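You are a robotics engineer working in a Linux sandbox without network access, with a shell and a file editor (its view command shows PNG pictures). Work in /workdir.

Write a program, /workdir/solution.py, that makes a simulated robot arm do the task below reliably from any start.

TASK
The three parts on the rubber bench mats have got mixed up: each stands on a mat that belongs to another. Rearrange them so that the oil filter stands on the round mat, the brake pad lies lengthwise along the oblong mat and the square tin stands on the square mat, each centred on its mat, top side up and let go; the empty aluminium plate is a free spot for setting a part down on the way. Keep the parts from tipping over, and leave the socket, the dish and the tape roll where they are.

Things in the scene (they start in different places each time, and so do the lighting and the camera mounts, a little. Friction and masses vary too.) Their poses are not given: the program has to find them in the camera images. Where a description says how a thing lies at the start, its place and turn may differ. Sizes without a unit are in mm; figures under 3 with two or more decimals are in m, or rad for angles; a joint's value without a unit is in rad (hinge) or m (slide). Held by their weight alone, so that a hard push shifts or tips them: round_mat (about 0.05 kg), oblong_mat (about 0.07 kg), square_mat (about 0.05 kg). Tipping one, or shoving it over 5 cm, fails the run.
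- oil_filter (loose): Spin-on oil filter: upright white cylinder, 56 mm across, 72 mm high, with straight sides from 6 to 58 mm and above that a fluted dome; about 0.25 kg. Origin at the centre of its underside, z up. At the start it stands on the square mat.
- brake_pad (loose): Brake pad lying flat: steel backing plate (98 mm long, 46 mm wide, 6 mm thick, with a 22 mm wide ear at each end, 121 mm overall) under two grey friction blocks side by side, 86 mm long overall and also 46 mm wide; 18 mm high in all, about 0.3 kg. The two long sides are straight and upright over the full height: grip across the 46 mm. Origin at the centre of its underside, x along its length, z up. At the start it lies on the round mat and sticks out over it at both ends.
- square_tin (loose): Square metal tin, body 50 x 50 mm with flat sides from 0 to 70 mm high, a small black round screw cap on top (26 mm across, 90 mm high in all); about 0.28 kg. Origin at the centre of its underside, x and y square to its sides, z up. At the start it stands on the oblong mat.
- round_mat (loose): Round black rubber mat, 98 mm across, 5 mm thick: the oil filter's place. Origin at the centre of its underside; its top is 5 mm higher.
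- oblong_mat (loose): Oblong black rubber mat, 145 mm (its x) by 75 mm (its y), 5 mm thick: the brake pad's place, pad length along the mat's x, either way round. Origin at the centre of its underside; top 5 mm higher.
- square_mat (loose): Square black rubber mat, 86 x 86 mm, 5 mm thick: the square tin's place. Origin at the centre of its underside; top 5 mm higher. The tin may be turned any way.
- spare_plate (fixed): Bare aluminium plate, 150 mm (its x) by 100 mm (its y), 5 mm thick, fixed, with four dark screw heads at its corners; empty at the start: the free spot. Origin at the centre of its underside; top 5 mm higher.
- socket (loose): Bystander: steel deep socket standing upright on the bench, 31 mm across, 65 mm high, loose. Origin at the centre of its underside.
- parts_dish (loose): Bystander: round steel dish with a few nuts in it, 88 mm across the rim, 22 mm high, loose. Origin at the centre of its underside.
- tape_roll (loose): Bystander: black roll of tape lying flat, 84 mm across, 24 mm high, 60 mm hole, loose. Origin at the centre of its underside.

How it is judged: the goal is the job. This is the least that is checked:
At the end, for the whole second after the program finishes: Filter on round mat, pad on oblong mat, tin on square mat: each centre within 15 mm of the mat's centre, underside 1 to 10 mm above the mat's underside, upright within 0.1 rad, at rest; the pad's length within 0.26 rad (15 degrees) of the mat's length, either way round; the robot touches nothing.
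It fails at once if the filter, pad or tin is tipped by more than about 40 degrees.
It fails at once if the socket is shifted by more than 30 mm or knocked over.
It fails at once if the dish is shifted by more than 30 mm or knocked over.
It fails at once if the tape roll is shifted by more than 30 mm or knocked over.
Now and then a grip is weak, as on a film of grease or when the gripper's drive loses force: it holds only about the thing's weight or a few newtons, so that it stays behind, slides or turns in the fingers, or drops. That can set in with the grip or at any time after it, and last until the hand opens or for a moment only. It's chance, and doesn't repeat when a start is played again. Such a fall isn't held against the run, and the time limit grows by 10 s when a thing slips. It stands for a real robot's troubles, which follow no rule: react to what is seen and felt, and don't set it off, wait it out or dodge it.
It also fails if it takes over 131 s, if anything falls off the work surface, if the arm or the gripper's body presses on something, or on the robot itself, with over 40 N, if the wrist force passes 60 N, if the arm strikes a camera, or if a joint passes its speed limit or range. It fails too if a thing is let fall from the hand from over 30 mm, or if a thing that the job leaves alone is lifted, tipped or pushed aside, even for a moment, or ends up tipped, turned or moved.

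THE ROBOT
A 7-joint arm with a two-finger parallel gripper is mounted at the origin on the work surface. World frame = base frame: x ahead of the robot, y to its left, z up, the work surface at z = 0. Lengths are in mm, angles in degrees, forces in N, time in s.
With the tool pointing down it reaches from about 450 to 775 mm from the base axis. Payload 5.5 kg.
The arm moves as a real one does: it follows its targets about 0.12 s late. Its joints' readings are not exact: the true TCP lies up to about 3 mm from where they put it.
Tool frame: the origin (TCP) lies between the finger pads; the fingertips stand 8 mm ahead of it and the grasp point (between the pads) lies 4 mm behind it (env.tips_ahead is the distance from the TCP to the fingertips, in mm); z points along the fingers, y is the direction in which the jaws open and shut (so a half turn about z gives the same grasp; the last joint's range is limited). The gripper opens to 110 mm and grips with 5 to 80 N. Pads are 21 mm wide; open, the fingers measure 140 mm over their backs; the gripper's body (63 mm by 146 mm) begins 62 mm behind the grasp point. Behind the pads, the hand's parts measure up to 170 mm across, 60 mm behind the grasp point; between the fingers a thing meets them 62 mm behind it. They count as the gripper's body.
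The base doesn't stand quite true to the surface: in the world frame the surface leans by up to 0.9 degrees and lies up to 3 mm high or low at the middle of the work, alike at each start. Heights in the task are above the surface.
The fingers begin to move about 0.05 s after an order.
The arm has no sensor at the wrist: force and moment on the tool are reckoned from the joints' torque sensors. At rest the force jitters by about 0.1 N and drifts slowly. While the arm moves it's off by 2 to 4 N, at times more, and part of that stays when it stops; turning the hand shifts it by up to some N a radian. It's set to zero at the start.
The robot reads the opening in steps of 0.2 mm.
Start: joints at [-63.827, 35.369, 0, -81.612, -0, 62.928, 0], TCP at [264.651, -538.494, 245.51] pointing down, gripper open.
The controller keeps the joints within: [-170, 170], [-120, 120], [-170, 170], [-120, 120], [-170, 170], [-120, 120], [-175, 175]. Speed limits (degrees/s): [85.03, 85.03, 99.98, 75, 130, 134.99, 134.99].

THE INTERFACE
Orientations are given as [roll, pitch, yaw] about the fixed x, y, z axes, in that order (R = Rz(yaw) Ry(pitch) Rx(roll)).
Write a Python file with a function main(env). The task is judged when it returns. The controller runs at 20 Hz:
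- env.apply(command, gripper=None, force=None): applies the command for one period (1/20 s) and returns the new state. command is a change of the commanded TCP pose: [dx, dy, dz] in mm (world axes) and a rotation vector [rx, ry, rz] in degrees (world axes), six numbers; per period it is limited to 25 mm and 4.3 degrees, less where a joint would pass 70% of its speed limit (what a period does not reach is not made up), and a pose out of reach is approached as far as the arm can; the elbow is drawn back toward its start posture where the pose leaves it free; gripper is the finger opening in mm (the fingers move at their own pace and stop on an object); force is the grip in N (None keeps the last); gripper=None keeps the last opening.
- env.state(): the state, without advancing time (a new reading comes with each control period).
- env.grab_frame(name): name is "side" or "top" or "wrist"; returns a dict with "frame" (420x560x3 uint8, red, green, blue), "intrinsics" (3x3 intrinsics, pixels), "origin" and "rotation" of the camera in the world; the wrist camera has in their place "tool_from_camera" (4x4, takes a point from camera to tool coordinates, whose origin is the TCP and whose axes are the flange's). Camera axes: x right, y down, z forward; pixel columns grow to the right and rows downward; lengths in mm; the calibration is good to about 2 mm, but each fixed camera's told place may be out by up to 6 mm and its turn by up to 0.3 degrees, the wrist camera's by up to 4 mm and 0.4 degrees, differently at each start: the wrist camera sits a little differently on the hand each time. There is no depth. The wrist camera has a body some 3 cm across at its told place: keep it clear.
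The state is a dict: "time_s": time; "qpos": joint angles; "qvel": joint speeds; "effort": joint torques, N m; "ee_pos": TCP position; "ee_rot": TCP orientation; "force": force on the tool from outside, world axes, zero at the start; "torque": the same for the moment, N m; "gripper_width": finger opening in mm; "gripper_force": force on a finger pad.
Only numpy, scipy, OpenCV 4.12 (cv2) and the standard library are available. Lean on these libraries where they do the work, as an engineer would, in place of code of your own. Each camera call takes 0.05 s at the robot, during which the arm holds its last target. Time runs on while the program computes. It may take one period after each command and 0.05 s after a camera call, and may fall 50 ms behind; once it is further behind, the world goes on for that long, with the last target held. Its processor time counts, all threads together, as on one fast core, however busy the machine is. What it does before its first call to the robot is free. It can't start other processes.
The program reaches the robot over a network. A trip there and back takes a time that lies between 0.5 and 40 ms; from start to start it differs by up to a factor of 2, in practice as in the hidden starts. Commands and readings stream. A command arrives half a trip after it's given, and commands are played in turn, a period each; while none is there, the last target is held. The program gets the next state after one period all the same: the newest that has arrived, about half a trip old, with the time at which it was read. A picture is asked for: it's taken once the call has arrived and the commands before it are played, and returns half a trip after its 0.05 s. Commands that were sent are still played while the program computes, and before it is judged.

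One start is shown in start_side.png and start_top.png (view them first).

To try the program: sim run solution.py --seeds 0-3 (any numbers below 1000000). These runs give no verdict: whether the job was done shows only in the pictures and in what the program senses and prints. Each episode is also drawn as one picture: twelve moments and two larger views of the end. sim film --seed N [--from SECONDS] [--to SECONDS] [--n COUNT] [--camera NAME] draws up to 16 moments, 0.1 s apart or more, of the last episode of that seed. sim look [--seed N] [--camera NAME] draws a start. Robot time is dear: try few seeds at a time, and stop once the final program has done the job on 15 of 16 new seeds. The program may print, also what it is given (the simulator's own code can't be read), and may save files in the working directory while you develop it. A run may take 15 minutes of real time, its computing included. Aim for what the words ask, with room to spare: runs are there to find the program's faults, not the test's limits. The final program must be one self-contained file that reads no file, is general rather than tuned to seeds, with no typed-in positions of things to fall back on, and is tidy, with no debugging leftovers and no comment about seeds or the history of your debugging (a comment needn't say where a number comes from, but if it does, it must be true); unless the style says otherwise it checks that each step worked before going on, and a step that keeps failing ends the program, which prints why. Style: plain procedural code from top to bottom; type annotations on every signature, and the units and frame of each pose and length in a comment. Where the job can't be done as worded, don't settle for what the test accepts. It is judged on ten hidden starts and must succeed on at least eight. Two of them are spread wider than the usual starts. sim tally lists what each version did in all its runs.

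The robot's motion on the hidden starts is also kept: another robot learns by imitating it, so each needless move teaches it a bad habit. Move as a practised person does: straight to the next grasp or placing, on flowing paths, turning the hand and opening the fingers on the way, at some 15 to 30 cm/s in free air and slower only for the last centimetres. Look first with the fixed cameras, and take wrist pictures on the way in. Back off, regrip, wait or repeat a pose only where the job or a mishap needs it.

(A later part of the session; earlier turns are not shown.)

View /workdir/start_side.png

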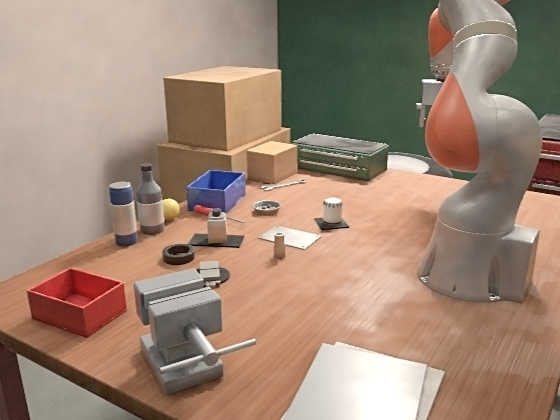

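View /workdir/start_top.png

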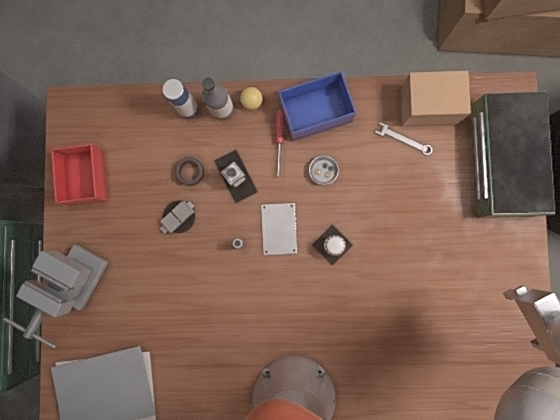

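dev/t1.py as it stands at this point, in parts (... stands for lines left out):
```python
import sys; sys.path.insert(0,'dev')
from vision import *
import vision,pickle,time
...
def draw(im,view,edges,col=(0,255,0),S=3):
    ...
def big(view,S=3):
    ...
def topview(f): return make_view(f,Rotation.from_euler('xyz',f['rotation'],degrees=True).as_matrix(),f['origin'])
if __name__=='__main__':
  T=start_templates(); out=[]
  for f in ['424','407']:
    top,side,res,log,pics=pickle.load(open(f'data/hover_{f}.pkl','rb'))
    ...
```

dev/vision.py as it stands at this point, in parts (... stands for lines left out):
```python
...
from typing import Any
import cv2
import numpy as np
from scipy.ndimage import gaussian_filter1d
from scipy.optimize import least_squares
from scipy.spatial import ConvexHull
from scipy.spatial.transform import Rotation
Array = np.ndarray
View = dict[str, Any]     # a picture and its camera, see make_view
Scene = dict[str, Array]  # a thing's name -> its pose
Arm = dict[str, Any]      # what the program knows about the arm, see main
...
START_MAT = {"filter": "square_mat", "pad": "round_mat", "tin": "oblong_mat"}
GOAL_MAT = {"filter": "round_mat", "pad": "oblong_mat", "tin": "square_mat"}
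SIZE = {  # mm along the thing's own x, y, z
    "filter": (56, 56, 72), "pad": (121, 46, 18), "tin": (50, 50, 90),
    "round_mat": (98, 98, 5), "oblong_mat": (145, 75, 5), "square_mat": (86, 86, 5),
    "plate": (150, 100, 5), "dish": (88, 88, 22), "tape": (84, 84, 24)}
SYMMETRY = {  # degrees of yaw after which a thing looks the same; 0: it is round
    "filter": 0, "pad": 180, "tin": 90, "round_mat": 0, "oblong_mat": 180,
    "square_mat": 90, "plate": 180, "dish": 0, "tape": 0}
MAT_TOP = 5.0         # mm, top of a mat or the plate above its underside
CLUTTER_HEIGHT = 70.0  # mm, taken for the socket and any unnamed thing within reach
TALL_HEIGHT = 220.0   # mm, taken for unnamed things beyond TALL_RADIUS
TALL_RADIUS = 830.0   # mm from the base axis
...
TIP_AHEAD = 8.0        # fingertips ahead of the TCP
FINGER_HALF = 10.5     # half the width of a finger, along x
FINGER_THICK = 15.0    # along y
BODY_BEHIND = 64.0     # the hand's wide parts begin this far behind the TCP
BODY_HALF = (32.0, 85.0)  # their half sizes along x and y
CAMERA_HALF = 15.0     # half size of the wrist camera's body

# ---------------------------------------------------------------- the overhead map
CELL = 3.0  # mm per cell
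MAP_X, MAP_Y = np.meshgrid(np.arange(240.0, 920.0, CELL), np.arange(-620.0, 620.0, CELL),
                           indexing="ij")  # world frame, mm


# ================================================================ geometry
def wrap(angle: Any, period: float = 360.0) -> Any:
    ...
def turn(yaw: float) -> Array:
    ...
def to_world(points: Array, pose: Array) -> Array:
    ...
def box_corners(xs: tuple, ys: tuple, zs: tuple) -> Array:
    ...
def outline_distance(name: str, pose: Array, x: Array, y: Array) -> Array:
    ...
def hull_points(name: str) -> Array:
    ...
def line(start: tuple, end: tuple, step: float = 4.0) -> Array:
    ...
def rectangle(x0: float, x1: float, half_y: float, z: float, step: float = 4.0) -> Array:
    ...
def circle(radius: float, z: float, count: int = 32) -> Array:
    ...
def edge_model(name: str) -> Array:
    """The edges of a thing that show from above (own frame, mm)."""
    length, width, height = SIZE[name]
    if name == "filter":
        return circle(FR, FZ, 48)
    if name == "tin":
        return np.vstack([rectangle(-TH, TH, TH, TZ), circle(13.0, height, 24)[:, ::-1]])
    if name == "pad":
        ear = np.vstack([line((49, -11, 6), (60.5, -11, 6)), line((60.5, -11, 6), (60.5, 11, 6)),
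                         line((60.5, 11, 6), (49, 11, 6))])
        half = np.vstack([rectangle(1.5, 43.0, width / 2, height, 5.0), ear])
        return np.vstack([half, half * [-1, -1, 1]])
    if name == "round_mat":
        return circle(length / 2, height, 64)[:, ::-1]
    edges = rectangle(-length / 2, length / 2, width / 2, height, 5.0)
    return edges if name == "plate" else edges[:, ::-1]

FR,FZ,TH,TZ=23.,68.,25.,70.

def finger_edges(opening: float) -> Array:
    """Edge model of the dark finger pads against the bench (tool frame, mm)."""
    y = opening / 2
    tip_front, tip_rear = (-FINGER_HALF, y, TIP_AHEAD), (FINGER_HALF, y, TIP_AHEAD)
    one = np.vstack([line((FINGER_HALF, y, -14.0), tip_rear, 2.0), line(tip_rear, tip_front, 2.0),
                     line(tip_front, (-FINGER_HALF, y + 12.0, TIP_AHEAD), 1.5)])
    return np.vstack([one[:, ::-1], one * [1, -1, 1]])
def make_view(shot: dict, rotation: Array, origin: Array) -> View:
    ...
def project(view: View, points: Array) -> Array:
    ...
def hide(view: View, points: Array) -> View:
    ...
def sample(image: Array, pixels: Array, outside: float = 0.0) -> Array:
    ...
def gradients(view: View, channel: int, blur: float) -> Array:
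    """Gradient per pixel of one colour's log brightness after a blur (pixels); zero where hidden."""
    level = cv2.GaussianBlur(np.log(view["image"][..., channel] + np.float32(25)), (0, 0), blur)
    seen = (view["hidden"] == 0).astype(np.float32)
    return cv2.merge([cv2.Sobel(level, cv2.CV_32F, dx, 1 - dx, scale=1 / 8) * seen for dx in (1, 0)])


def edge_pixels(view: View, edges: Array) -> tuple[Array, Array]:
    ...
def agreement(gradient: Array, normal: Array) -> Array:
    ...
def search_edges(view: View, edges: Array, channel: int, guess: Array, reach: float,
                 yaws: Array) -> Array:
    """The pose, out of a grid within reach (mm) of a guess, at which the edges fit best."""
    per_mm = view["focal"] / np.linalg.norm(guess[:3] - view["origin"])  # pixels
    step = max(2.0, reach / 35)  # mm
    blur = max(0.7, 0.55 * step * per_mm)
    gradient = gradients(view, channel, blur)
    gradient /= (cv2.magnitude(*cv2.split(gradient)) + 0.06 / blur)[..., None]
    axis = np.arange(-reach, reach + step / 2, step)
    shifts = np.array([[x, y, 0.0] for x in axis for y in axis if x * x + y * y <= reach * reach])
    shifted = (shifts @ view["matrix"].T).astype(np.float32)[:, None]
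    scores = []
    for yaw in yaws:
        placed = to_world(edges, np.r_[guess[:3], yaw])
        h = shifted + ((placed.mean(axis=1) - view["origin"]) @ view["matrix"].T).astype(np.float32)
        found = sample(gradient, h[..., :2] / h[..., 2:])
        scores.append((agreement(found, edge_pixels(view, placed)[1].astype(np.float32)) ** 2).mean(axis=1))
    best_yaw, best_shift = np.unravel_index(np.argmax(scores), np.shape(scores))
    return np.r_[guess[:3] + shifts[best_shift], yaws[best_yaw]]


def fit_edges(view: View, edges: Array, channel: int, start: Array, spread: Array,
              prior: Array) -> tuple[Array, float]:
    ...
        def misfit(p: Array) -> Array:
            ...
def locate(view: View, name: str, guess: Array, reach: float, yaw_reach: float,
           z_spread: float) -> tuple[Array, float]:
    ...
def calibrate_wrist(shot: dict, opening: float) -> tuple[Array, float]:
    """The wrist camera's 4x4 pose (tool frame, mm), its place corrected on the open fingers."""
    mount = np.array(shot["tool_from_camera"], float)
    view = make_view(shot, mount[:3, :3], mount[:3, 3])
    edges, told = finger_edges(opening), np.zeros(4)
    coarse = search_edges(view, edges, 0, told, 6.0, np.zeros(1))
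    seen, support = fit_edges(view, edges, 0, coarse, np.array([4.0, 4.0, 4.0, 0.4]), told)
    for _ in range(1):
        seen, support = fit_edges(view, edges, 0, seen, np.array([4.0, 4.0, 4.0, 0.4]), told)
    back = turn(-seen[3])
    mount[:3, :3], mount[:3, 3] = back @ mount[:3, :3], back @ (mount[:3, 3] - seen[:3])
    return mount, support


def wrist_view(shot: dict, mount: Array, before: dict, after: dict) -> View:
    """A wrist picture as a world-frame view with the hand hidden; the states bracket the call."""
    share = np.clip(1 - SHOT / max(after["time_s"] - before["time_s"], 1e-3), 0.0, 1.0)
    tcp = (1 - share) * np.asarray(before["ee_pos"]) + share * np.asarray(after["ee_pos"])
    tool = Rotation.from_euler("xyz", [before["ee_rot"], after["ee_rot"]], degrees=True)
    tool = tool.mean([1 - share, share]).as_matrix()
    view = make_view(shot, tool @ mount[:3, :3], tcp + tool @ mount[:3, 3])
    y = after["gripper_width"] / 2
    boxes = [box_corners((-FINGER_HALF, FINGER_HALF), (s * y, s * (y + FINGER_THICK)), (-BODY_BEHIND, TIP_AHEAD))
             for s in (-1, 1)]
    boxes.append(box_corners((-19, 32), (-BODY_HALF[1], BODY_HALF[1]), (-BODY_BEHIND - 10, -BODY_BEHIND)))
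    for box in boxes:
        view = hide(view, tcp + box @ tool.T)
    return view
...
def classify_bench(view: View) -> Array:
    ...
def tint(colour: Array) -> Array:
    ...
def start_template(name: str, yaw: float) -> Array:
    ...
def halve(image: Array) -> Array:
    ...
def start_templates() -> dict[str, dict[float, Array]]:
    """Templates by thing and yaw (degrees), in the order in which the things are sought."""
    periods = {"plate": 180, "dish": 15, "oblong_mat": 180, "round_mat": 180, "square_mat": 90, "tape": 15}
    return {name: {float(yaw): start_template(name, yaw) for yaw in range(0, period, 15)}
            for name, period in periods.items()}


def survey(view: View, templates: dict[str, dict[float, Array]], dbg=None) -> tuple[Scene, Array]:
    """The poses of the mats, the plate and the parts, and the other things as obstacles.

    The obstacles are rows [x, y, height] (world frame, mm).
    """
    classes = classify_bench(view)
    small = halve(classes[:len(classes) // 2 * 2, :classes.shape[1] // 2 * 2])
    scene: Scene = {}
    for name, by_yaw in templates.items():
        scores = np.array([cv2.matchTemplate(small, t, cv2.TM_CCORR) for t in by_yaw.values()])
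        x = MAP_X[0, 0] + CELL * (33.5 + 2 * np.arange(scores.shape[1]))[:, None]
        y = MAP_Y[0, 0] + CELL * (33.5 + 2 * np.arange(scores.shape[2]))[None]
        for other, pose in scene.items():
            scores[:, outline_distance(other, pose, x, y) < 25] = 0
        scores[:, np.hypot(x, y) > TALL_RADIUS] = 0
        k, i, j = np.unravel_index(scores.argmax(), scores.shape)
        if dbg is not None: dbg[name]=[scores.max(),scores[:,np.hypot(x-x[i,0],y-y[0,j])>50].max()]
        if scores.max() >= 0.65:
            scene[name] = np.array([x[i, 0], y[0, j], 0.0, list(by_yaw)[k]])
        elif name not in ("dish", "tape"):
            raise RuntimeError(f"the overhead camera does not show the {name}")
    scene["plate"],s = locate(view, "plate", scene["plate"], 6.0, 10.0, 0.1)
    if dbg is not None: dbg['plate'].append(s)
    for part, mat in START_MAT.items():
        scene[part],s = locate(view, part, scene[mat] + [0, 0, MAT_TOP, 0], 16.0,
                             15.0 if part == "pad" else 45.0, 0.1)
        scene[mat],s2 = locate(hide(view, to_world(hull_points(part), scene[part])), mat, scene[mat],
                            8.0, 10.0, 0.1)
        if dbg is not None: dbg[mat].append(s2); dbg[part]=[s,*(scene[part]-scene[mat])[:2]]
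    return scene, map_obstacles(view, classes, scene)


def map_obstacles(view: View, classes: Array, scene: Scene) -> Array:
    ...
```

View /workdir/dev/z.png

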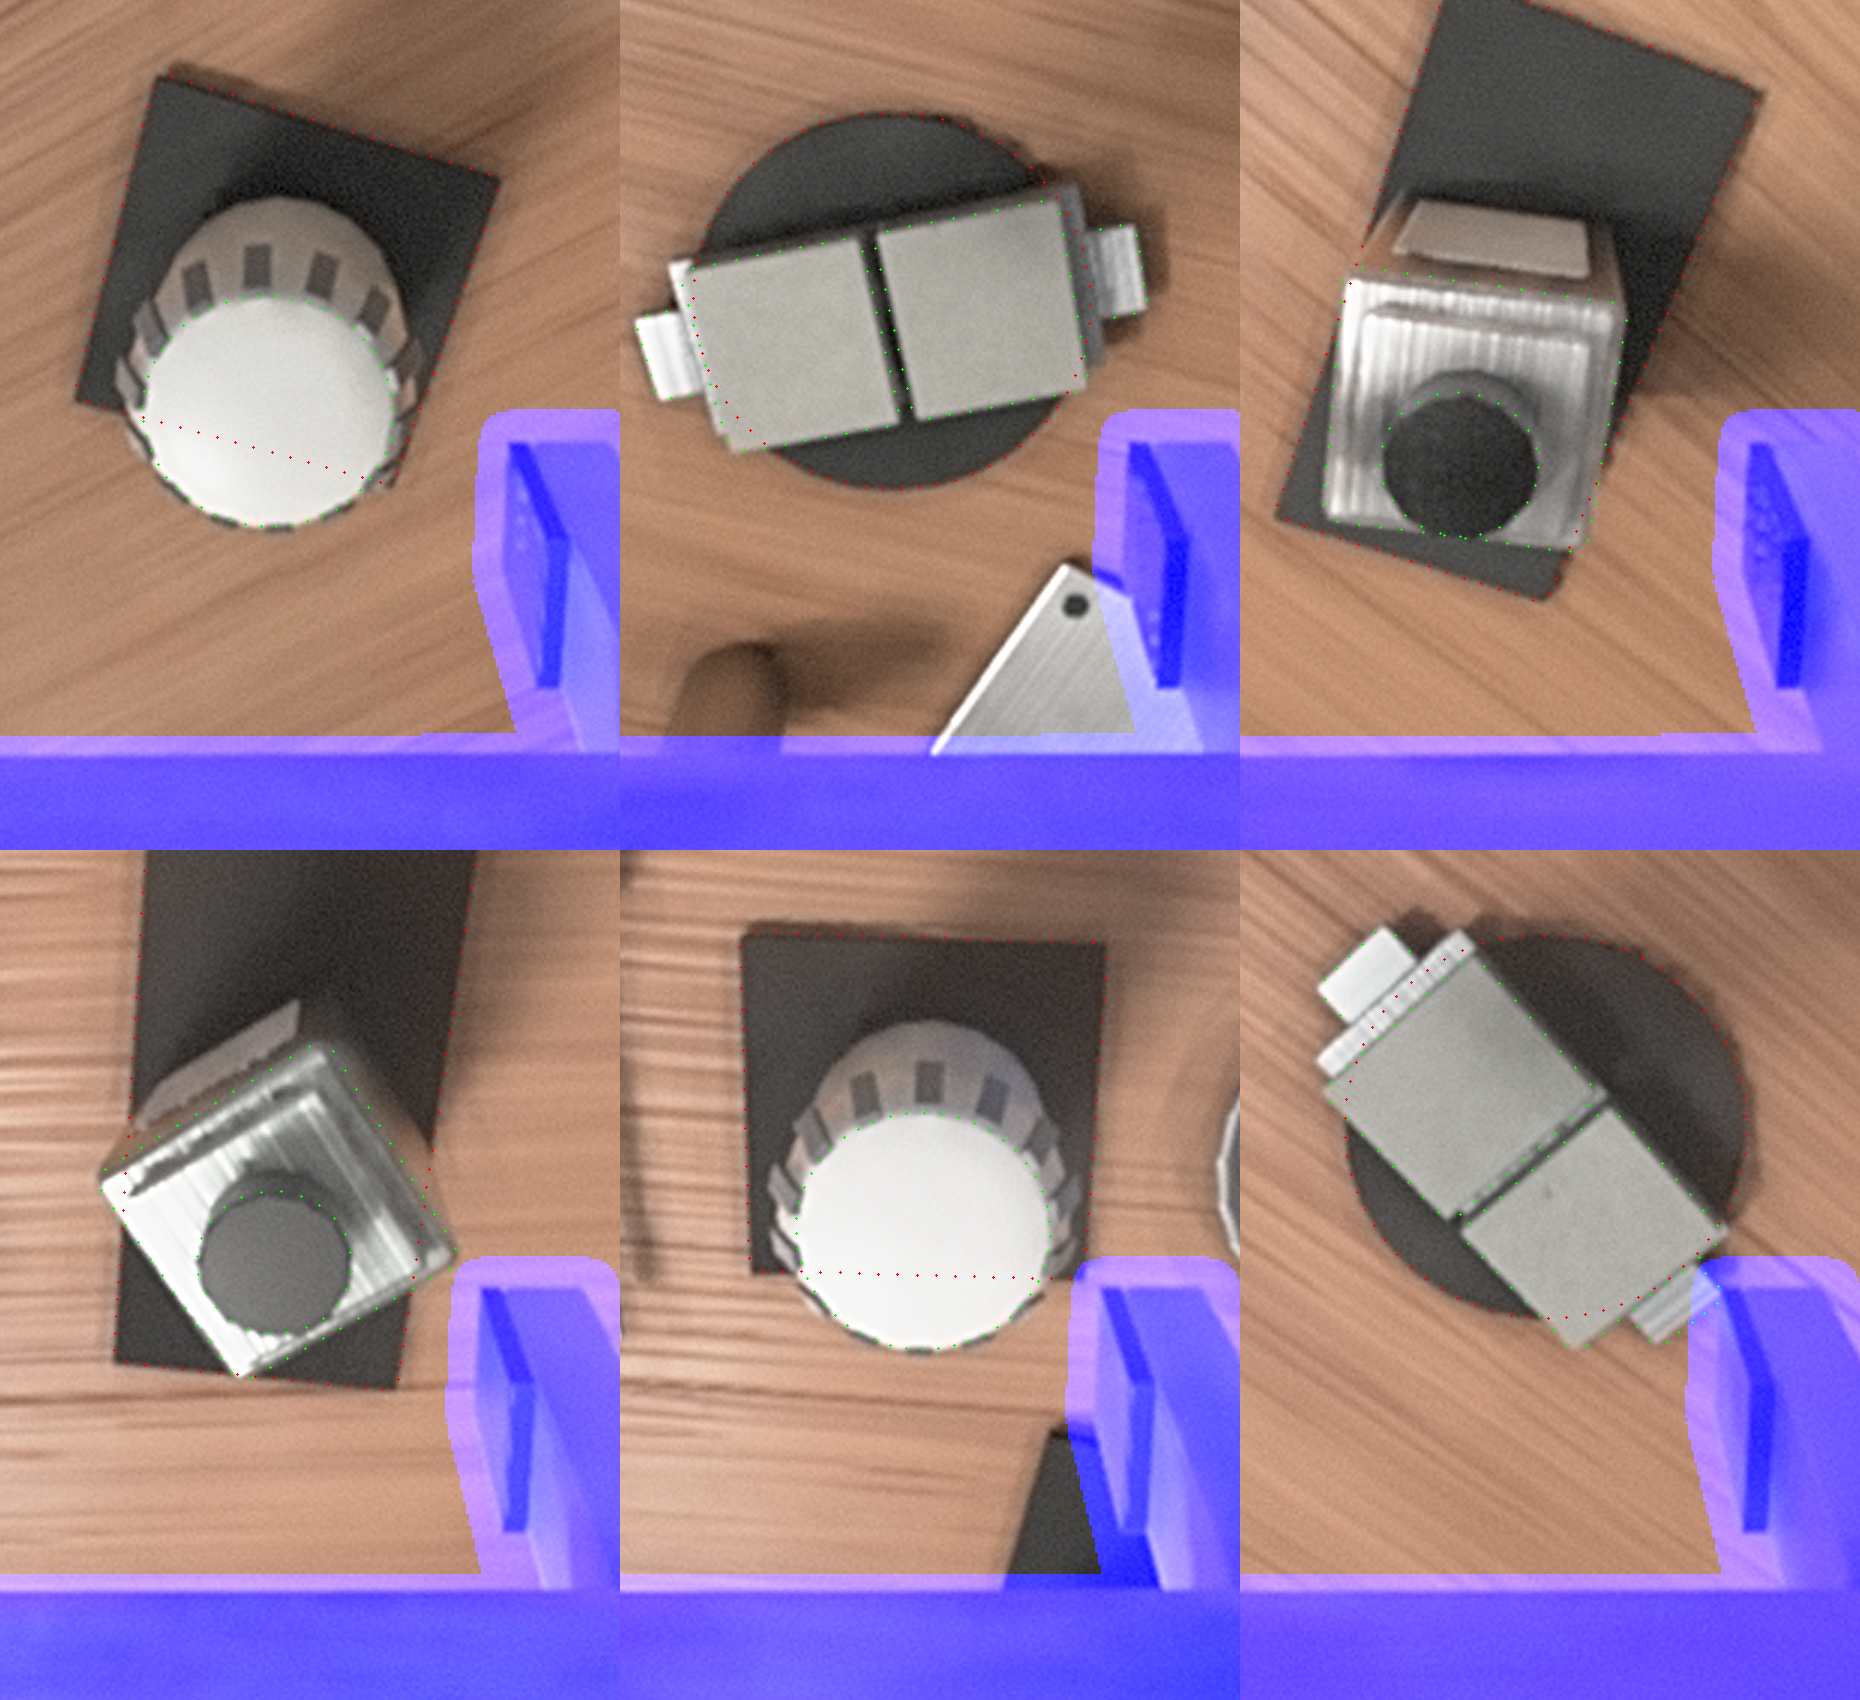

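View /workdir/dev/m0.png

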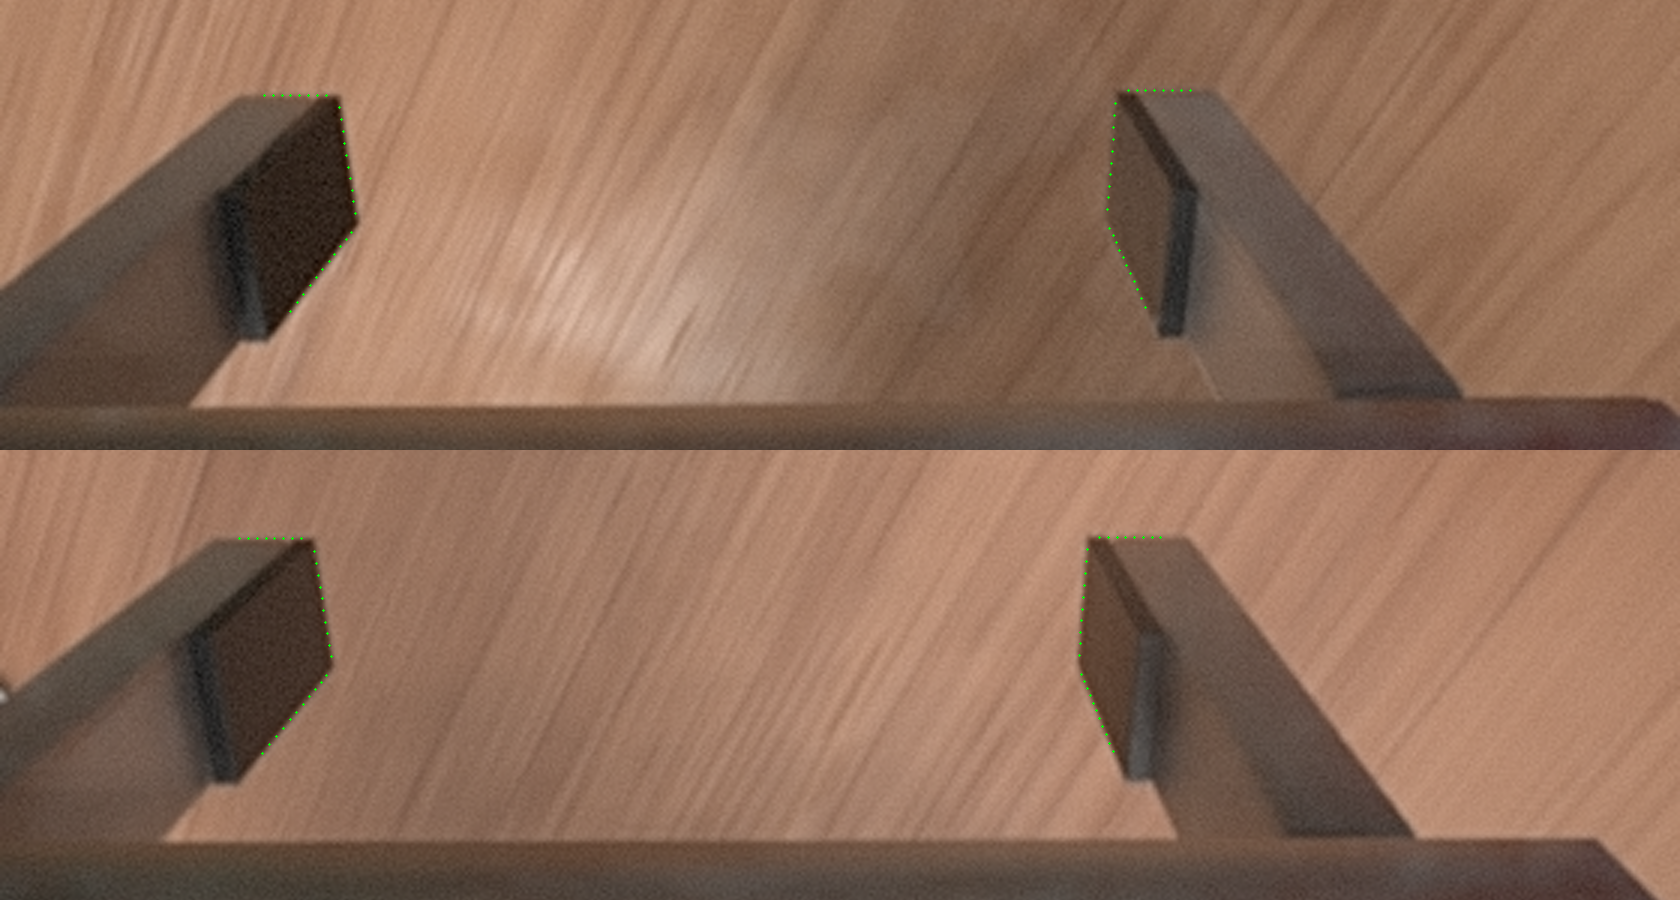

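```bash
cd /workdir; cat > dev/t2.py <<'E'
import sys; sys.path.insert(0,'dev')
from t1 import *
T=start_templates()
def grad_lin(view,channel,blur):
    level = cv2.GaussianBlur(view["image"][..., channel]*np.float32(1/128), (0, 0), blur)
    seen = (view["hidden"] == 0).astype(np.float32)
    return cv2.merge([cv2.Sobel(level, cv2.CV_32F, dx, 1 - dx, scale=1 / 8) * seen for dx in (1, 0)])
vision.gradients=grad_lin
for f in ['424','407']:
    top,side,res,log,pics=pickle.load(open(f'data/hover_{f}.pkl','rb'))
    scene,obs=survey(topview(top),T)
    mount,s=calibrate_wrist(pics[0][2],pics[0][1]['gripper_width']); print('mount',mount[:3,3]-pics[0][2]['tool_from_camera'][:3,3],s)
    for tag,a,fr,b in pics[1:]:
        mat=tag.split()[0]+'_mat'; part=[p for p in START_MAT if START_MAT[p]==mat][0]
        v=wrist_view(fr,mount,a,b)
        p,s=locate(v,part,scene[part],20,45 if part=='tin' else 10,25)
        m,s2=locate(hide(v,to_world(hull_points(part),p)),mat,scene[mat],20,5,25)
        print(tag,part,p,round(s,2),m,round(s2,2))
        if part=='pad' and 'low' in tag:
            xs=np.arange(-65,65,.25); pts=np.array([[[x,y,18] for x in xs] for y in np.linspace(-8,8,9)])
            pr=sample(v['image'][...,2].astype(np.float32),project(v,to_world(pts,p))).mean(0); g=np.gradient(pr)
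            print([(xs[i],round(g[i],1)) for i in range(1,len(g)-1) if abs(g[i])>3 and abs(g[i])>=abs(g[i-1]) and abs(g[i])>abs(g[i+1])])
            xs=np.arange(-30,30,.25); pts=np.array([[[y,x,18] for x in xs] for y in np.linspace(10,30,9)])
            pr=sample(v['image'][...,2].astype(np.float32),project(v,to_world(pts,p))).mean(0); g=np.gradient(pr)
            print([(xs[i],round(g[i],1)) for i in range(1,len(g)-1) if abs(g[i])>3 and abs(g[i])>=abs(g[i-1]) and abs(g[i])>abs(g[i+1])])
E
python3 dev/t2.py | sed 's/np.float[0-9]*//g'
```

```text
mount [-2.84  1.13  1.2 ] 1.0
square high filter [ 601.79 -336.85    8.96   45.  ] 0.92 [ 603.49 -337.01    0.78   43.75] 1.0
square moving filter [ 601.79 -336.88    8.91   45.  ] 0.92 [ 603.41 -337.06    0.88   43.74] 1.0
square moving filter [ 601.31 -336.83    6.65   45.  ] 0.85 [ 603.33 -337.25   -0.46   43.78] 1.0
square low filter [ 600.94 -336.7     6.87   45.  ] 0.94 [ 603.25 -337.37    0.5    43.75] 1.0
round high pad [604.8  155.15   9.56 115.09] 0.93 [603.78 154.51   3.6  120.  ] 0.97
round moving pad [604.74 155.08   9.31 115.16] 0.93 [603.66 154.43   3.35 120.  ] 1.0
round moving pad [604.64 154.85   7.98 115.2 ] 0.94 [603.92 154.     2.73 120.  ] 1.0
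round low pad [604.3  154.6    7.89 115.16] 0.95 [603.44 154.2    3.02 120.  ] 0.94
[((-59.0), (18.1)), ((-57.0), (-4.7)), ((-53.25), (-4.4)), ((-51.25), (-4.6)), ((-48.25), (-4.1)), ((-43.25), (12.1)), ((-2.0), (-21.9)), ((0.5), (7.3)), ((2.0), (16.0)), ((42.5), (4.0)), ((43.25), (4.1)), ((44.75), (-9.2)), ((46.25), (3.2)), ((47.75), (4.8)), ((56.25), (-25.1))]
[((-25.25), (4.0)), ((-23.0), (13.5)), ((23.25), (-17.1))]
oblong high tin [438.01 387.4    3.15  32.57] 0.94 [437.68 384.59   6.2   20.31] 0.99
oblong moving tin [437.92 387.27   3.17  32.6 ] 0.94 [437.74 384.5    6.18  20.48] 0.97
oblong moving tin [437.94 386.97   3.13  32.66] 0.9 [437.87 384.26   4.77  20.28] 0.99
oblong low tin [437.64 386.62   4.44  32.18] 0.81 [438.1  384.33   5.15  20.29] 0.97
mount [-2.54 -2.56  0.29] 1.0
oblong high tin [504.66 -26.4   -5.99 120.01] 0.88 [509.15 -25.2    2.88 171.28] 0.99
oblong moving tin [504.4  -26.35  -5.92 120.05] 0.88 [509.06 -25.26   2.95 171.29] 0.97
oblong moving tin [503.84 -26.54  -5.63 119.84] 0.88 [508.97 -25.31   1.94 171.26] 1.0
oblong low tin [505.14 -26.87  -0.91 119.96] 0.69 [508.87 -25.31   2.74 171.31] 1.0
square high filter [669.91  40.7   11.34   0.  ] 0.88 [672.01  43.09   2.53   3.12] 0.87
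square moving filter [669.97  40.71  11.5    0.  ] 0.92 [672.    43.09   2.15   3.06] 0.89
square moving filter [669.58  40.64   9.19  -0.  ] 0.92 [672.06  43.04   1.43   3.02] 0.88
square low filter [669.31  40.68   9.39   0.  ] 0.92 [674.92  43.34   1.89   3.03] 0.91
round high pad [416.22 316.56  12.74  79.51] 0.83 [421.13 314.73  11.38  75.  ] 0.84
round moving pad [416.16 316.59  12.3   79.48] 0.8 [419.69 314.34   7.14  75.  ] 0.89
round moving pad [415.84 316.39   9.86  79.4 ] 0.81 [420.68 314.22   8.29  75.  ] 0.95
round low pad [415.7  316.72   9.94  79.47] 0.81 [419.   314.16   5.06  75.  ] 0.95
[((-54.25), (10.2)), ((-50.75), (3.5)), ((-48.75), (-3.1)), ((-44.0), (-6.2)), ((-42.25), (5.6)), ((-2.0), (-13.0)), ((0.25), (10.7)), ((3.0), (4.3)), ((42.25), (-5.1)), ((43.75), (13.0)), ((48.5), (-12.2)), ((49.75), (12.2)), ((60.0), (-23.9))]
[((-23.25), (10.1)), ((23.0), (-17.9))]
```

```bash
cd /workdir; python3 - <<'E'
s=open('dev/vision.py').read()
s=s.replace("circle(FR, FZ, 48)","circle(23.6, 65.0, 48)  # the rim of the bright crown")
s=s.replace("rectangle(-TH, TH, TH, TZ)","rectangle(-24.4, 24.4, 24.4, 70.0)")
s=s.replace("\nFR,FZ,TH,TZ=23.,68.,25.,70.\n","\n").replace("rectangle(1.5, 43.0","rectangle(2.0, 43.0")
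s=s.replace("np.float32(25)","np.float32(60)").replace("> 0.025)","> 0.02)").replace("0.06 / blur","0.045 / blur")
s=s.replace("SHOT=0.05\n","\n").replace("1 - SHOT /","1 - PERIOD /")
s=s.replace('''    seen, support = fit_edges(view, edges, 0, coarse, np.array([4.0, 4.0, 4.0, 0.4]), told)
    for _ in range(1):
        seen, support = fit_edges(view, edges, 0, seen, np.array([4.0, 4.0, 4.0, 0.4]), told)
''','''    for _ in range(2):
        seen, support = fit_edges(view, edges, 0, seen, np.array([4.0, 4.0, 4.0, 0.4]), told)
''').replace("    coarse = search_edges(view, edges, 0, told","    seen = search_edges(view, edges, 0, told")
s=s.replace(", dbg=None","")
s="\n".join(l for l in s.split("\n") if "dbg" not in l)
s=s.replace('scene["plate"],s =','scene["plate"], _ =').replace("scene[part],s =","scene[part], _ =").replace("scene[mat],s2 =","scene[mat], _ =")
s=s.replace('''# ---------------------------------------------------------------- the overhead map
''','''# ---------------------------------------------------------------- gripping
GRIP_HEIGHT = {"filter": 34.0, "pad": 12.0, "tin": 40.0}  # mm, TCP above the part's underside
GRIP_FORCE = 22.0     # N
APPROACH_ROOM = 26.0  # mm of opening beyond a part's width on the way in
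RELEASE_ROOM = 18.0   # mm of opening beyond a part's width when letting go
TOUCH_FORCE = 7.0     # N, rise of the upward force that means contact
PLACE_TOLERANCE = (7.0, 7.0)  # mm from the mat's centre, degrees from its length
MIN_SUPPORT = 0.5     # share of a thing's edges that must be seen for it to count as found
ATTEMPTS = 4          # per move

# ---------------------------------------------------------------- moving
PERIOD = 0.05         # s, of a command and of a camera call
SPEED = 280.0         # mm/s in free air
CREEP = 20.0          # mm/s at a touch
ACCELERATION = 800.0  # mm/s^2
TURN_SPEED = 75.0     # degrees/s of the hand's yaw
JOINT_SPEEDS = 0.58 * np.array([85.0, 85.0, 75.0, 135.0, 135.0])  # degrees/s, joints 1 2 4 6 7
SHOULDER, UPPER_ARM, FOREARM, WRIST_TO_TCP = 360.0, 420.0, 400.0, 275.5  # mm
INNER_RADIUS = 470.0  # mm from the base axis; paths bow outward to keep it
WRIST_RANGE = 150.0   # degrees of the last joint that are used
ROUNDING = 15.0       # mm, over which the corners of a path are smoothed
OVER_THINGS = 30.0    # mm kept above things on the way
BESIDE_THINGS = 20.0  # mm kept beside them
LOOK_HEIGHT = 45.0    # mm, fingertips above a part, or a part above its spot, on the way in

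# ---------------------------------------------------------------- the overhead map
''')
s+='''

# ================================================================ planning
def things_in_the_way(scene: Scene, clutter: Array, part: str) -> Array:
    """Obstacle rows [x, y, height] (world frame, mm): the clutter and the parts but one."""
    rows = [clutter]
    for other in START_MAT.keys() - {part}:
        points = to_world(hull_points(other), scene[other])
        points[:, 2] = scene[other][2] + SIZE[other][2]
        rows.append(points)
    return np.vstack(rows)


def box_gaps(poses: Array, centre: tuple, half: tuple, obstacles: Array) -> Array:
    """Level distances (mm), poses by obstacles, to a box given by x, y in the tool frame (mm)."""
    dx, dy = obstacles[:, 0] - poses[:, :1], obstacles[:, 1] - poses[:, 1:2]
    c, s = np.cos(np.radians(poses[:, 3:])), np.sin(np.radians(poses[:, 3:]))
    x, y = c * dx + s * dy - centre[0], s * dx - c * dy - centre[1]
    return np.hypot(np.maximum(abs(x) - half[0], 0), np.maximum(abs(y) - half[1], 0))


def hand_pose_for(arm: Arm, part: str, place: Array, period: float, obstacles: Array) -> Array:
    """The hand pose that holds a part at the pose place, with little turning and room all round.

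    The hand's yaw is the place's plus a multiple of period (degrees), or free if that is 0.
    """
    neutral = 180 + np.degrees(np.arctan2(place[1], place[0]))  # yaw with the last joint at zero
    base, step = (place[3], period) if period else (arm["pose"][3], 5.0)
    yaws = base + step * np.arange(-720 // step, 720 // step)
    yaws = yaws[abs(yaws - neutral) <= WRIST_RANGE]
    z = place[2] + GRIP_HEIGHT[part]
    poses = np.array([[place[0], place[1], z, yaw] for yaw in yaws])
    camera = arm["mount"][:3, 3]
    boxes = [  # centre and half size (tool frame, mm), height of the underside (world frame, mm)
        ((0, 0), (FINGER_HALF, (SIZE[part][1] + APPROACH_ROOM) / 2 + FINGER_THICK), z - TIP_AHEAD),
        ((0, 0), (SIZE[part][0] / 2, SIZE[part][1] / 2), place[2] if part == "pad" else np.inf),
        ((0, 0), BODY_HALF, z + BODY_BEHIND),
        (camera[:2], (CAMERA_HALF, CAMERA_HALF), z - camera[2] - CAMERA_HALF)]
    near = obstacles[np.hypot(*(obstacles[:, :2] - place[:2]).T) < 130]
    cost = abs(yaws - arm["pose"][3]) + (yaws - neutral) ** 2 / 150
    for centre, half, underside in boxes:
        gaps = box_gaps(poses, centre, half, near[near[:, 2] > underside - 8])
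        cost += 10 * (BESIDE_THINGS - gaps.min(axis=1, initial=BESIDE_THINGS))
    return poses[np.argmin(cost)]


def arc(start: Array, goal: Array, leave: float, arrive: float, half: tuple, hang: float,
        obstacles: Array) -> Array:
    """Hand poses from start up to the height leave, over the obstacles, and from arrive down to goal.

    The heights are the TCP's (world frame, mm). What the hand sweeps measures half (mm along
    the tool's x and y) to each side and reaches hang (mm) below the TCP.
    """
    share = np.linspace(0, 1, 41)
    poses = start + share[:, None] * (goal - start)
    radius = np.hypot(poses[:, 0], poses[:, 1])
    bulge = np.interp(share, [0, 1], radius[[0, -1]]) - radius
    lack = min(INNER_RADIUS, radius[0], radius[-1]) - radius
    poses[:, :2] *= (1 + np.clip(np.max(lack / (bulge + 1e-6)), 0, 1) * bulge / radius)[:, None]
    around = (obstacles[:, :2] > poses[:, :2].min(axis=0) - 100) & (obstacles[:, :2] < poses[:, :2].max(axis=0) + 100)
    near = obstacles[around.all(axis=1)]
    passed = box_gaps(poses, (0, 0), half, near) < BESIDE_THINGS
    lowest = (passed * (near[:, 2] + hang + OVER_THINGS)).max(axis=1, initial=0.0)
    lowest = np.maximum(lowest, np.interp(share, [0, 1], [max(leave, start[2]), arrive]))
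    profile = np.vstack([np.column_stack([share, lowest]), [[0, -100], [1, -100]]])
    ridge = np.sort([i for i in ConvexHull(profile).vertices if i < len(share)])
    poses[:, 2] = np.interp(share, share[ridge], lowest[ridge])
    return np.vstack([start, poses, goal])


def joint_angles(poses: Array) -> Array:
    """Joints 1, 2, 4, 6 and 7 (degrees) for hand poses, with the arm in one upright plane."""
    radius, height = np.hypot(poses[:, 0], poses[:, 1]), poses[:, 2] + WRIST_TO_TCP - SHOULDER
    elbow = np.arccos(np.clip((radius ** 2 + height ** 2 - UPPER_ARM ** 2 - FOREARM ** 2)
                              / (2 * UPPER_ARM * FOREARM), -1, 1))
    shoulder = np.arctan2(radius, height) - np.arctan2(FOREARM * np.sin(elbow), UPPER_ARM + FOREARM * np.cos(elbow))
    base = np.arctan2(poses[:, 1], poses[:, 0])
    return np.degrees(np.column_stack([base, shoulder, -elbow, np.pi - shoulder - elbow,
                                       base + np.pi - np.radians(poses[:, 3])]))


def timed(corners: Array, first_speed: float, last_speed: float, gentle: bool) -> Array:
    """One hand pose per period along a path through the corner poses, rounded off.

    Speeds are in mm/s. With gentle set, the last centimetres are slow.
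    """
    along = np.r_[0, np.cumsum(np.linalg.norm(np.diff(corners, axis=0), axis=1) + 1e-6)]
    even, spacing = np.linspace(0, along[-1], max(8, int(along[-1] / 2)), retstep=True)
    path = np.column_stack([np.interp(even, along, column) for column in corners.T])
    sigma = min(ROUNDING / spacing, len(path) / 5)
    margin = int(4 * sigma) + 1
    path = np.pad(path, ((margin, margin), (0, 0)), "reflect", reflect_type="odd")
    path = gaussian_filter1d(path, sigma, axis=0)[margin:-margin]
    steps = np.diff(path, axis=0)
    length = np.linalg.norm(steps, axis=1) + 1e-6
    along = np.cumsum(length) - length / 2
    bend = np.linalg.norm(np.gradient(steps / length[:, None], axis=0), axis=1) / length
    seconds = np.max([np.linalg.norm(steps[:, :3], axis=1) / SPEED, abs(steps[:, 3]) / TURN_SPEED,
                      (abs(np.diff(joint_angles(path), axis=0)) / JOINT_SPEEDS).max(axis=1),
                      length * np.sqrt(bend / ACCELERATION)], axis=0)
    limit = length / (seconds + 1e-9)
    if gentle:
        limit = np.minimum(limit, CREEP + 5.0 * (along[-1] - along))
    limit[0], limit[-1] = min(limit[0], max(first_speed, 1.5 * CREEP)), min(limit[-1], max(last_speed, CREEP))
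    speed = np.sqrt((limit ** 2 + 2 * ACCELERATION * abs(along[:, None] - along)).min(axis=1))
    times = np.r_[0, np.cumsum(length / speed)]
    ticks = np.linspace(0, times[-1], int(np.ceil(times[-1] / PERIOD)) + 1)[1:]
    return np.column_stack([np.interp(ticks, times, column) for column in path.T])


def order_of_moves(scene: Scene, hand: Array) -> list[tuple[str, str]]:
    """The four (part, spot) moves, parking the part that gives the shortest way from the hand's pose."""
    owner = {mat: part for part, mat in GOAL_MAT.items()}
    plans = []
    for parked in START_MAT:
        second = owner[START_MAT[parked]]
        third = owner[START_MAT[second]]
        stops = [START_MAT[parked], "plate", START_MAT[second], GOAL_MAT[second],
                 START_MAT[third], GOAL_MAT[third], "plate", GOAL_MAT[parked]]
        way = np.linalg.norm(np.diff([hand[:2]] + [scene[s][:2] for s in stops], axis=0), axis=1).sum()
        plans.append((way, [(parked, "plate")] + [(p, GOAL_MAT[p]) for p in (second, third, parked)]))
    return min(plans)[1]


# ================================================================ moving
def step(env: Any, arm: Arm, pose: Array) -> dict:
    """Command a hand pose for one period; return the new state."""
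    change = pose - arm["pose"]
    state = env.apply([*change[:3], 0.0, 0.0, change[3]], gripper=arm["opening"], force=GRIP_FORCE)
    arm["pose"], arm["velocity"] = pose, change / PERIOD
    return state


def brake(env: Any, arm: Arm) -> None:
    """Bring the hand to rest within a few periods."""
    while np.linalg.norm(arm["velocity"]) > CREEP:
        step(env, arm, arm["pose"] + 0.5 * PERIOD * arm["velocity"])


def follow(env: Any, arm: Arm, path: Array, feel: bool = False) -> str:
    """Run along hand poses, a period each, and return "done", "slip" or "touch".

    "slip": the fingers have closed further on the held part. "touch" (only with feel set):
    something pushes the hand up; it then stays at the height it has reached.
    """
    upward = [env.state()["force"][2]]
    for pose in path:
        state = step(env, arm, pose)
        if arm["held_width"] is not None and state["gripper_width"] < arm["held_width"] - 3.0:
            brake(env, arm)
            return "slip"
        if feel and state["force"][2] > np.median(upward) + TOUCH_FORCE:
            step(env, arm, np.r_[arm["pose"][:2], state["ee_pos"][2] + 0.3, arm["pose"][3]])
            return "touch"
        upward.append(state["force"][2])
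    return "done"


def plan(arm: Arm, corners: Any, last_speed: float = 0.0, gentle: bool = False) -> Array:
    """A timed path through corner poses that takes up the hand's present pose and speed."""
    return timed(np.vstack([arm["pose"], corners]), np.linalg.norm(arm["velocity"]), last_speed, gentle)


def until_above(path: Array, height: float) -> Array:
    """The part of a timed path up to where it comes down through a TCP height (world frame, mm)."""
    return path[:1 + np.flatnonzero(path[:, 2] >= height).max(initial=0)]


def settle_fingers(env: Any, arm: Arm, opening: float) -> float:
    """Order an opening (mm), wait until the fingers stand still and return their opening."""
    arm["opening"] = opening
    widths = [env.state()["gripper_width"]]
    while len(widths) < 4 or (abs(widths[-1] - widths[-2]) > 0.7 and len(widths) < 30):
        widths.append(step(env, arm, arm["pose"])["gripper_width"])
    return widths[-1]


def look(env: Any, arm: Arm) -> View:
    """Take a wrist picture; return it as a world-frame view."""
    before = env.state()
    shot = env.grab_frame("wrist")
    return wrist_view(shot, arm["mount"], before, env.state())


def let_go_and_rise(env: Any, arm: Arm, part: str, underside: float, last_speed: float) -> None:
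    """Open the fingers and draw them up clear of a part standing at a height (world frame, mm)."""
    arm["held_width"] = None
    if settle_fingers(env, arm, SIZE[part][1] + RELEASE_ROOM) < SIZE[part][1] + RELEASE_ROOM / 2:
        raise RuntimeError("the fingers do not open")
    clear = max(underside + SIZE[part][2] + TIP_AHEAD + 18.0, arm["pose"][2] + 5.0)
    follow(env, arm, plan(arm, np.r_[arm["pose"][:2], clear, arm["pose"][3]], last_speed))


# ================================================================ the steps of a move
def spot_under(scene: Scene, part: str) -> str | None:
    """The mat or plate on which a part stands, if any."""
    for spot in ("plate", *START_MAT.values()):
        if outline_distance(spot, scene[spot], *scene[part][:2]) < -10:
            return spot
    return None


def measure(view: View, scene: Scene, part: str, reach: float, yaw_reach: float) -> bool:
    """Update the poses of a part and of the mat under it from a wrist view; False if it is not seen.

    The part is sought within reach (mm) and yaw_reach (degrees) of where it is thought to be.
    """
    spot = spot_under(scene, part)
    # The pad's size in the picture tells its height well; the tall parts take their mat's.
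    pose, support = locate(view, part, scene[part], reach, yaw_reach, 4.0 if part == "pad" else 0.1)
    print("  part", part, pose.round(1), round(support, 2), (pose - scene[part]).round(1))  # DEV
    if support < MIN_SUPPORT:
        return False
    if spot is not None and spot != "plate":
        guess = np.r_[scene[spot][:2], pose[2] - MAT_TOP, scene[spot][3]]
        mat, support = locate(hide(view, to_world(hull_points(part), pose)), spot, guess, 22.0, 5.0,
                              0.1 if part == "pad" else 3.0)
        print("  mat", spot, mat.round(1), round(support, 2), (mat - scene[spot]).round(1))  # DEV
        if support >= MIN_SUPPORT:
            scene[spot] = mat
            ray = pose[:3] + [0, 0, SIZE[part][2]] - view["origin"]
            pose[:3] += ray * (mat[2] + MAT_TOP - pose[2]) / ray[2]
    scene[part] = pose
    return True


def search_for(env: Any, arm: Arm, scene: Scene, part: str) -> None:
    """Rise over where a lost part should be until the wrist camera finds it."""
    arm["held_width"], arm["opening"] = None, SIZE[part][1] + APPROACH_ROOM
    for above, reach in ((LOOK_HEIGHT + 30.0, 60.0), (LOOK_HEIGHT + 130.0, 140.0)):  # mm
        height = max(arm["pose"][2], scene[part][2] + SIZE[part][2] + TIP_AHEAD + above)
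        follow(env, arm, plan(arm, [np.r_[arm["pose"][:2], height, arm["pose"][3]],
                                    np.r_[scene[part][:2], height, arm["pose"][3]]]))
        pose, support = locate(look(env, arm), part, scene[part], reach, 90.0, 0.1)
        print("  search", part, pose.round(1), round(support, 2))  # DEV
        if support >= MIN_SUPPORT + 0.15:
            scene[part] = pose
            return
    raise RuntimeError(f"the {part} is not to be seen standing upright")


def pick(env: Any, arm: Arm, scene: Scene, clutter: Array, part: str) -> str:
    """Go to a part and grip it. Return "" if it is held, else what went wrong."""
    obstacles = things_in_the_way(scene, clutter, part)
    width, height = SIZE[part][1:]
    arm["opening"] = width + APPROACH_ROOM
    goal = hand_pose_for(arm, part, scene[part], SYMMETRY[part], obstacles)
    look_at = scene[part][2] + height + TIP_AHEAD + LOOK_HEIGHT
    leave = arm["pose"][2] + (ROUNDING if arm["velocity"][2] > CREEP else 0.0)
    corners = arc(arm["pose"], goal, leave, look_at + 5.0, (FINGER_HALF, arm["opening"] / 2 + FINGER_THICK),
                  TIP_AHEAD, obstacles)
    follow(env, arm, until_above(plan(arm, corners, gentle=True), look_at))

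    if not measure(look(env, arm), scene, part, 22.0, 45.0 if part == "tin" else 10.0):
        brake(env, arm)
        search_for(env, arm, scene, part)
        return "it was not where it was expected"
    yaw = goal[3] + (wrap(scene[part][3] - goal[3], SYMMETRY[part]) if SYMMETRY[part] else 0.0)
    goal = np.r_[scene[part][:2], scene[part][2] + GRIP_HEIGHT[part], yaw]
    above = np.r_[goal[:2], scene[part][2] + height + TIP_AHEAD + 12.0, yaw]
    touched = follow(env, arm, plan(arm, [above, goal], gentle=True), feel=True) == "touch"
    if touched and arm["pose"][2] > goal[2] + 5.0:
        let_go_and_rise(env, arm, part, scene[part][2], 0.0)
        return "the fingers met something on the way down"
    if touched:  # the fingertips are on the mat, which lies higher than it looked
        step(env, arm, arm["pose"] + [0, 0, 2.0, 0])

    held = settle_fingers(env, arm, 0.0)
    if abs(held - width) > 3.0:
        let_go_and_rise(env, arm, part, scene[part][2], 0.0)
        return f"the fingers closed to {held:.0f} mm"
    arm["held_width"] = held
    return ""


def carry(env: Any, arm: Arm, scene: Scene, clutter: Array, part: str, spot: str) -> str:
    """Carry the held part to a spot and set it down. Return "" if it stands, else what went wrong."""
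    obstacles = things_in_the_way(scene, clutter, part)
    period = SYMMETRY[part] if (part, spot) == ("pad", "oblong_mat") else 0
    half = (SIZE[part][0] / 2, SIZE[part][1] / 2 + FINGER_THICK)
    in_hand = scene[part][3] - arm["pose"][3]  # degrees, the part's yaw less the hand's
    source = scene[part].copy()
    sag = 0.0  # mm by which the part may have slid down in the fingers
    while True:
        goal = hand_pose_for(arm, part, scene[spot] + [0, 0, MAT_TOP, 0], period, obstacles)
        leave = source[2] + GRIP_HEIGHT[part] + sag + LOOK_HEIGHT - 10.0
        corners = arc(arm["pose"], goal + [0, 0, sag, 0], leave, goal[2] + sag + LOOK_HEIGHT, half,
                      GRIP_HEIGHT[part] + sag, obstacles)
        outcome = follow(env, arm, until_above(plan(arm, corners, gentle=True), goal[2] + sag + LOOK_HEIGHT - 5.0))
        if outcome == "done":
            if spot == "plate":  # the mats were measured when their parts were picked
                held = arm["pose"] + [0, 0, -GRIP_HEIGHT[part], in_hand]
                view = look(env, arm)
                held[:3] = env.state()["ee_pos"] - np.array([0, 0, GRIP_HEIGHT[part]])
                pose, support = locate(hide(view, to_world(hull_points(part), held)), spot, scene[spot], 22.0, 0.0, 3.0)
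                print("  plate", pose.round(1), round(support, 2), (pose - scene[spot]).round(1))  # DEV
                if support >= MIN_SUPPORT:
                    goal[:3] += pose[:3] - scene[spot][:3]
                    scene[spot] = pose
            down = plan(arm, [goal + [0, 0, sag + 15.0, 0], goal + [0, 0, sag + 3.0, 0]], CREEP, gentle=True)
            creep = down[-1] - np.outer(np.arange(CREEP * PERIOD, sag + 12.0, CREEP * PERIOD), [0, 0, 1, 0])
            outcome = follow(env, arm, np.vstack([down, creep]), feel=True)
            print("  set down", outcome, round(arm["pose"][2] - goal[2], 1))  # DEV
        if outcome != "slip":
            scene[part] = np.r_[goal[:2], scene[spot][2] + MAT_TOP, goal[3] + in_hand]
            return ""
        below = np.r_[env.state()["ee_pos"][:2], source[2], arm["pose"][3] + in_hand]
        arm["held_width"] = settle_fingers(env, arm, 0.0)
        if arm["held_width"] < 10.0:
            scene[part] = below
            search_for(env, arm, scene, part)
            return "it slipped out of the fingers"
        print(f"the {part} has slid in the fingers")
        sag = SIZE[part][2] + TIP_AHEAD - GRIP_HEIGHT[part]


def check_placing(env: Any, arm: Arm, scene: Scene, part: str, spot: str) -> str:
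    """Look at a part just let go. Return "" if it stands well on its spot, else what is wrong."""
    if not measure(look(env, arm), scene, part, 16.0, 15.0):
        brake(env, arm)
        search_for(env, arm, scene, part)
    off = np.hypot(*(scene[part] - scene[spot])[:2])
    askew = abs(wrap(scene[part][3] - scene[spot][3], 180.0)) if part == "pad" else 0.0
    if spot == "plate":
        return "" if spot_under(scene, part) == spot else "it is not on the plate"
    if off > PLACE_TOLERANCE[0] or askew > PLACE_TOLERANCE[1]:
        return f"it stands {off:.0f} mm and {askew:.0f} degrees off"
    print(f"the {part} is on the {spot}, {off:.1f} mm and {askew:.1f} degrees off")
    return ""


def rearrange(env: Any) -> None:
    """Survey the bench and make the four moves; raise RuntimeError if a step keeps failing."""
    templates = start_templates()
    shot = env.grab_frame("top")
    rotation = Rotation.from_euler("xyz", shot["rotation"], degrees=True).as_matrix()
    scene, clutter = survey(make_view(shot, rotation, shot["origin"]), templates)
    state = env.state()
    mount, support = calibrate_wrist(env.grab_frame("wrist"), state["gripper_width"])
    if support < MIN_SUPPORT:
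        raise RuntimeError("the wrist camera does not show the fingers")
    arm = {
        "pose": np.r_[state["ee_pos"], state["ee_rot"][2] % 360],  # the commanded hand pose
        "velocity": np.zeros(4),            # its rate of change, mm/s and degrees/s
        "opening": state["gripper_width"],  # mm, as ordered
        "held_width": None,                 # mm between the fingers while they hold a part
        "mount": mount}                     # the wrist camera in the tool frame, 4x4, mm

    moves = order_of_moves(scene, arm["pose"])
    for part, spot in moves:
        for _ in range(ATTEMPTS):
            trouble = pick(env, arm, scene, clutter, part) or carry(env, arm, scene, clutter, part, spot)
            if not trouble:
                onward = 0.0 if (part, spot) == moves[-1] else 130.0  # mm/s
                let_go_and_rise(env, arm, part, scene[part][2], onward)
                trouble = check_placing(env, arm, scene, part, spot)
            if not trouble:
                break
            print(f"moving the {part} to the {spot}: {trouble}")
        else:
            raise RuntimeError(f"the {part} did not get to the {spot} in {ATTEMPTS} attempts")


def main(env: Any) -> None:
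    """Do the job, or say why it could not be done."""
    cv2.setNumThreads(1)
    try:
        rearrange(env)
        print("done: each part stands on its own mat")
    except RuntimeError as reason:
        print(f"stopped: {reason}")
'''
open('solution.py','w').write(s)
E
cat > dev/rec.py <<'E'

import pickle
_main=main
class Rec:
    def __init__(s,env): s.e=env; s.log=[]; s.pics=[]
    def state(s): return s.e.state()
    def apply(s,c,gripper=None,force=None):
        st=s.e.apply(c,gripper=gripper,force=force); s.log.append((np.array(c),gripper,st)); return st
    def grab_frame(s,n):
        a=s.e.state() if s.pics else None; f=s.e.grab_frame(n); s.pics.append((n,a,f,s.e.state())); return f
def main(env):
    r=Rec(env)
    try: _main(r)
    finally:
        k='/workdir/data/run_%d.pkl'%(r.pics[0][2]['origin'][0]*100)
        print(k); pickle.dump((r.log,r.pics),open(k,'wb'))
E
cat solution.py dev/rec.py > dev/run.py; sim run dev/run.py --seeds 0
```

```text
seed 0: ran (26.73 s, 0.21 s of it while the program computed)
  peaks (forces smoothed over 0.04 s; joint_speed as a share of its limit): {'wrist_N': 42.43, 'joint_speed': 0.57}
  printed:
      part filter [ 601.1 -334.8    5.    45. ] 0.85 [-2.7  1.9  0.   0. ]
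      mat square_mat [ 602.9 -337.9    1.2   43.8] 1.0 [-1.2 -2.8  1.2 -0.4]
      plate [460.7  65.9   2.8 163.1] 1.0 [-2.6 -1.3  2.8 -0.5]
      set down touch 0.5
      part filter [460.8  66.6   7.8  45. ] 0.94 [ 0.1  0.7  0.  -0. ]
      part tin [439.6 392.1   5.   33.7] 0.74 [-5.5  2.  -0.   0.2]
      mat oblong_mat [438.6 384.7   5.2  20.7] 0.86 [-3.6  0.1  5.2 -0. ]
      set down touch 0.3
      part tin [ 602.6 -338.8    6.1   33.6] 0.69 [-0.4 -0.9 -0.  -0.1]
      mat square_mat [ 602.9 -337.7    0.7   43.7] 1.0 [-0.   0.3 -0.5 -0. ]
    the tin is on the square_mat, 1.0 mm and 0.0 degrees off
      part pad [605.  154.1   8.9 115. ] 0.95 [-3.3 -1.1  3.9 -0.4]
      mat round_mat [603.9 153.3   3.9 120. ] 1.0 [-3.1 -1.3  3.9 -0. ]
      set down touch 0.6
      part pad [438.6 384.5  10.2 200.7] 0.97 [-0.1 -0.2  0.   0. ]
      mat oblong_mat [437.9 383.6   5.   20.3] 1.0 [-0.7 -1.1 -0.2 -0.3]
    the pad is on the oblong_mat, 1.1 mm and 0.4 degrees off
      part filter [459.3  61.8   7.8  45. ] 0.95 [-1.5 -4.8 -0.   0. ]
      set down touch -0.5
      part filter [604.9 153.8   8.8  45. ] 0.88 [ 1.   0.5 -0.   0. ]
      mat round_mat [602.6 154.4   1.2 120. ] 0.95 [-1.3  1.1 -2.6 -0. ]
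    the filter is on the round_mat, 1.3 mm and 0.0 degrees off
    done: each part stands on its own mat
    /workdir/data/run_42496.pkl
seed 0 drawn, picture: /workdir/pics/film_5_0.png
1 run
```

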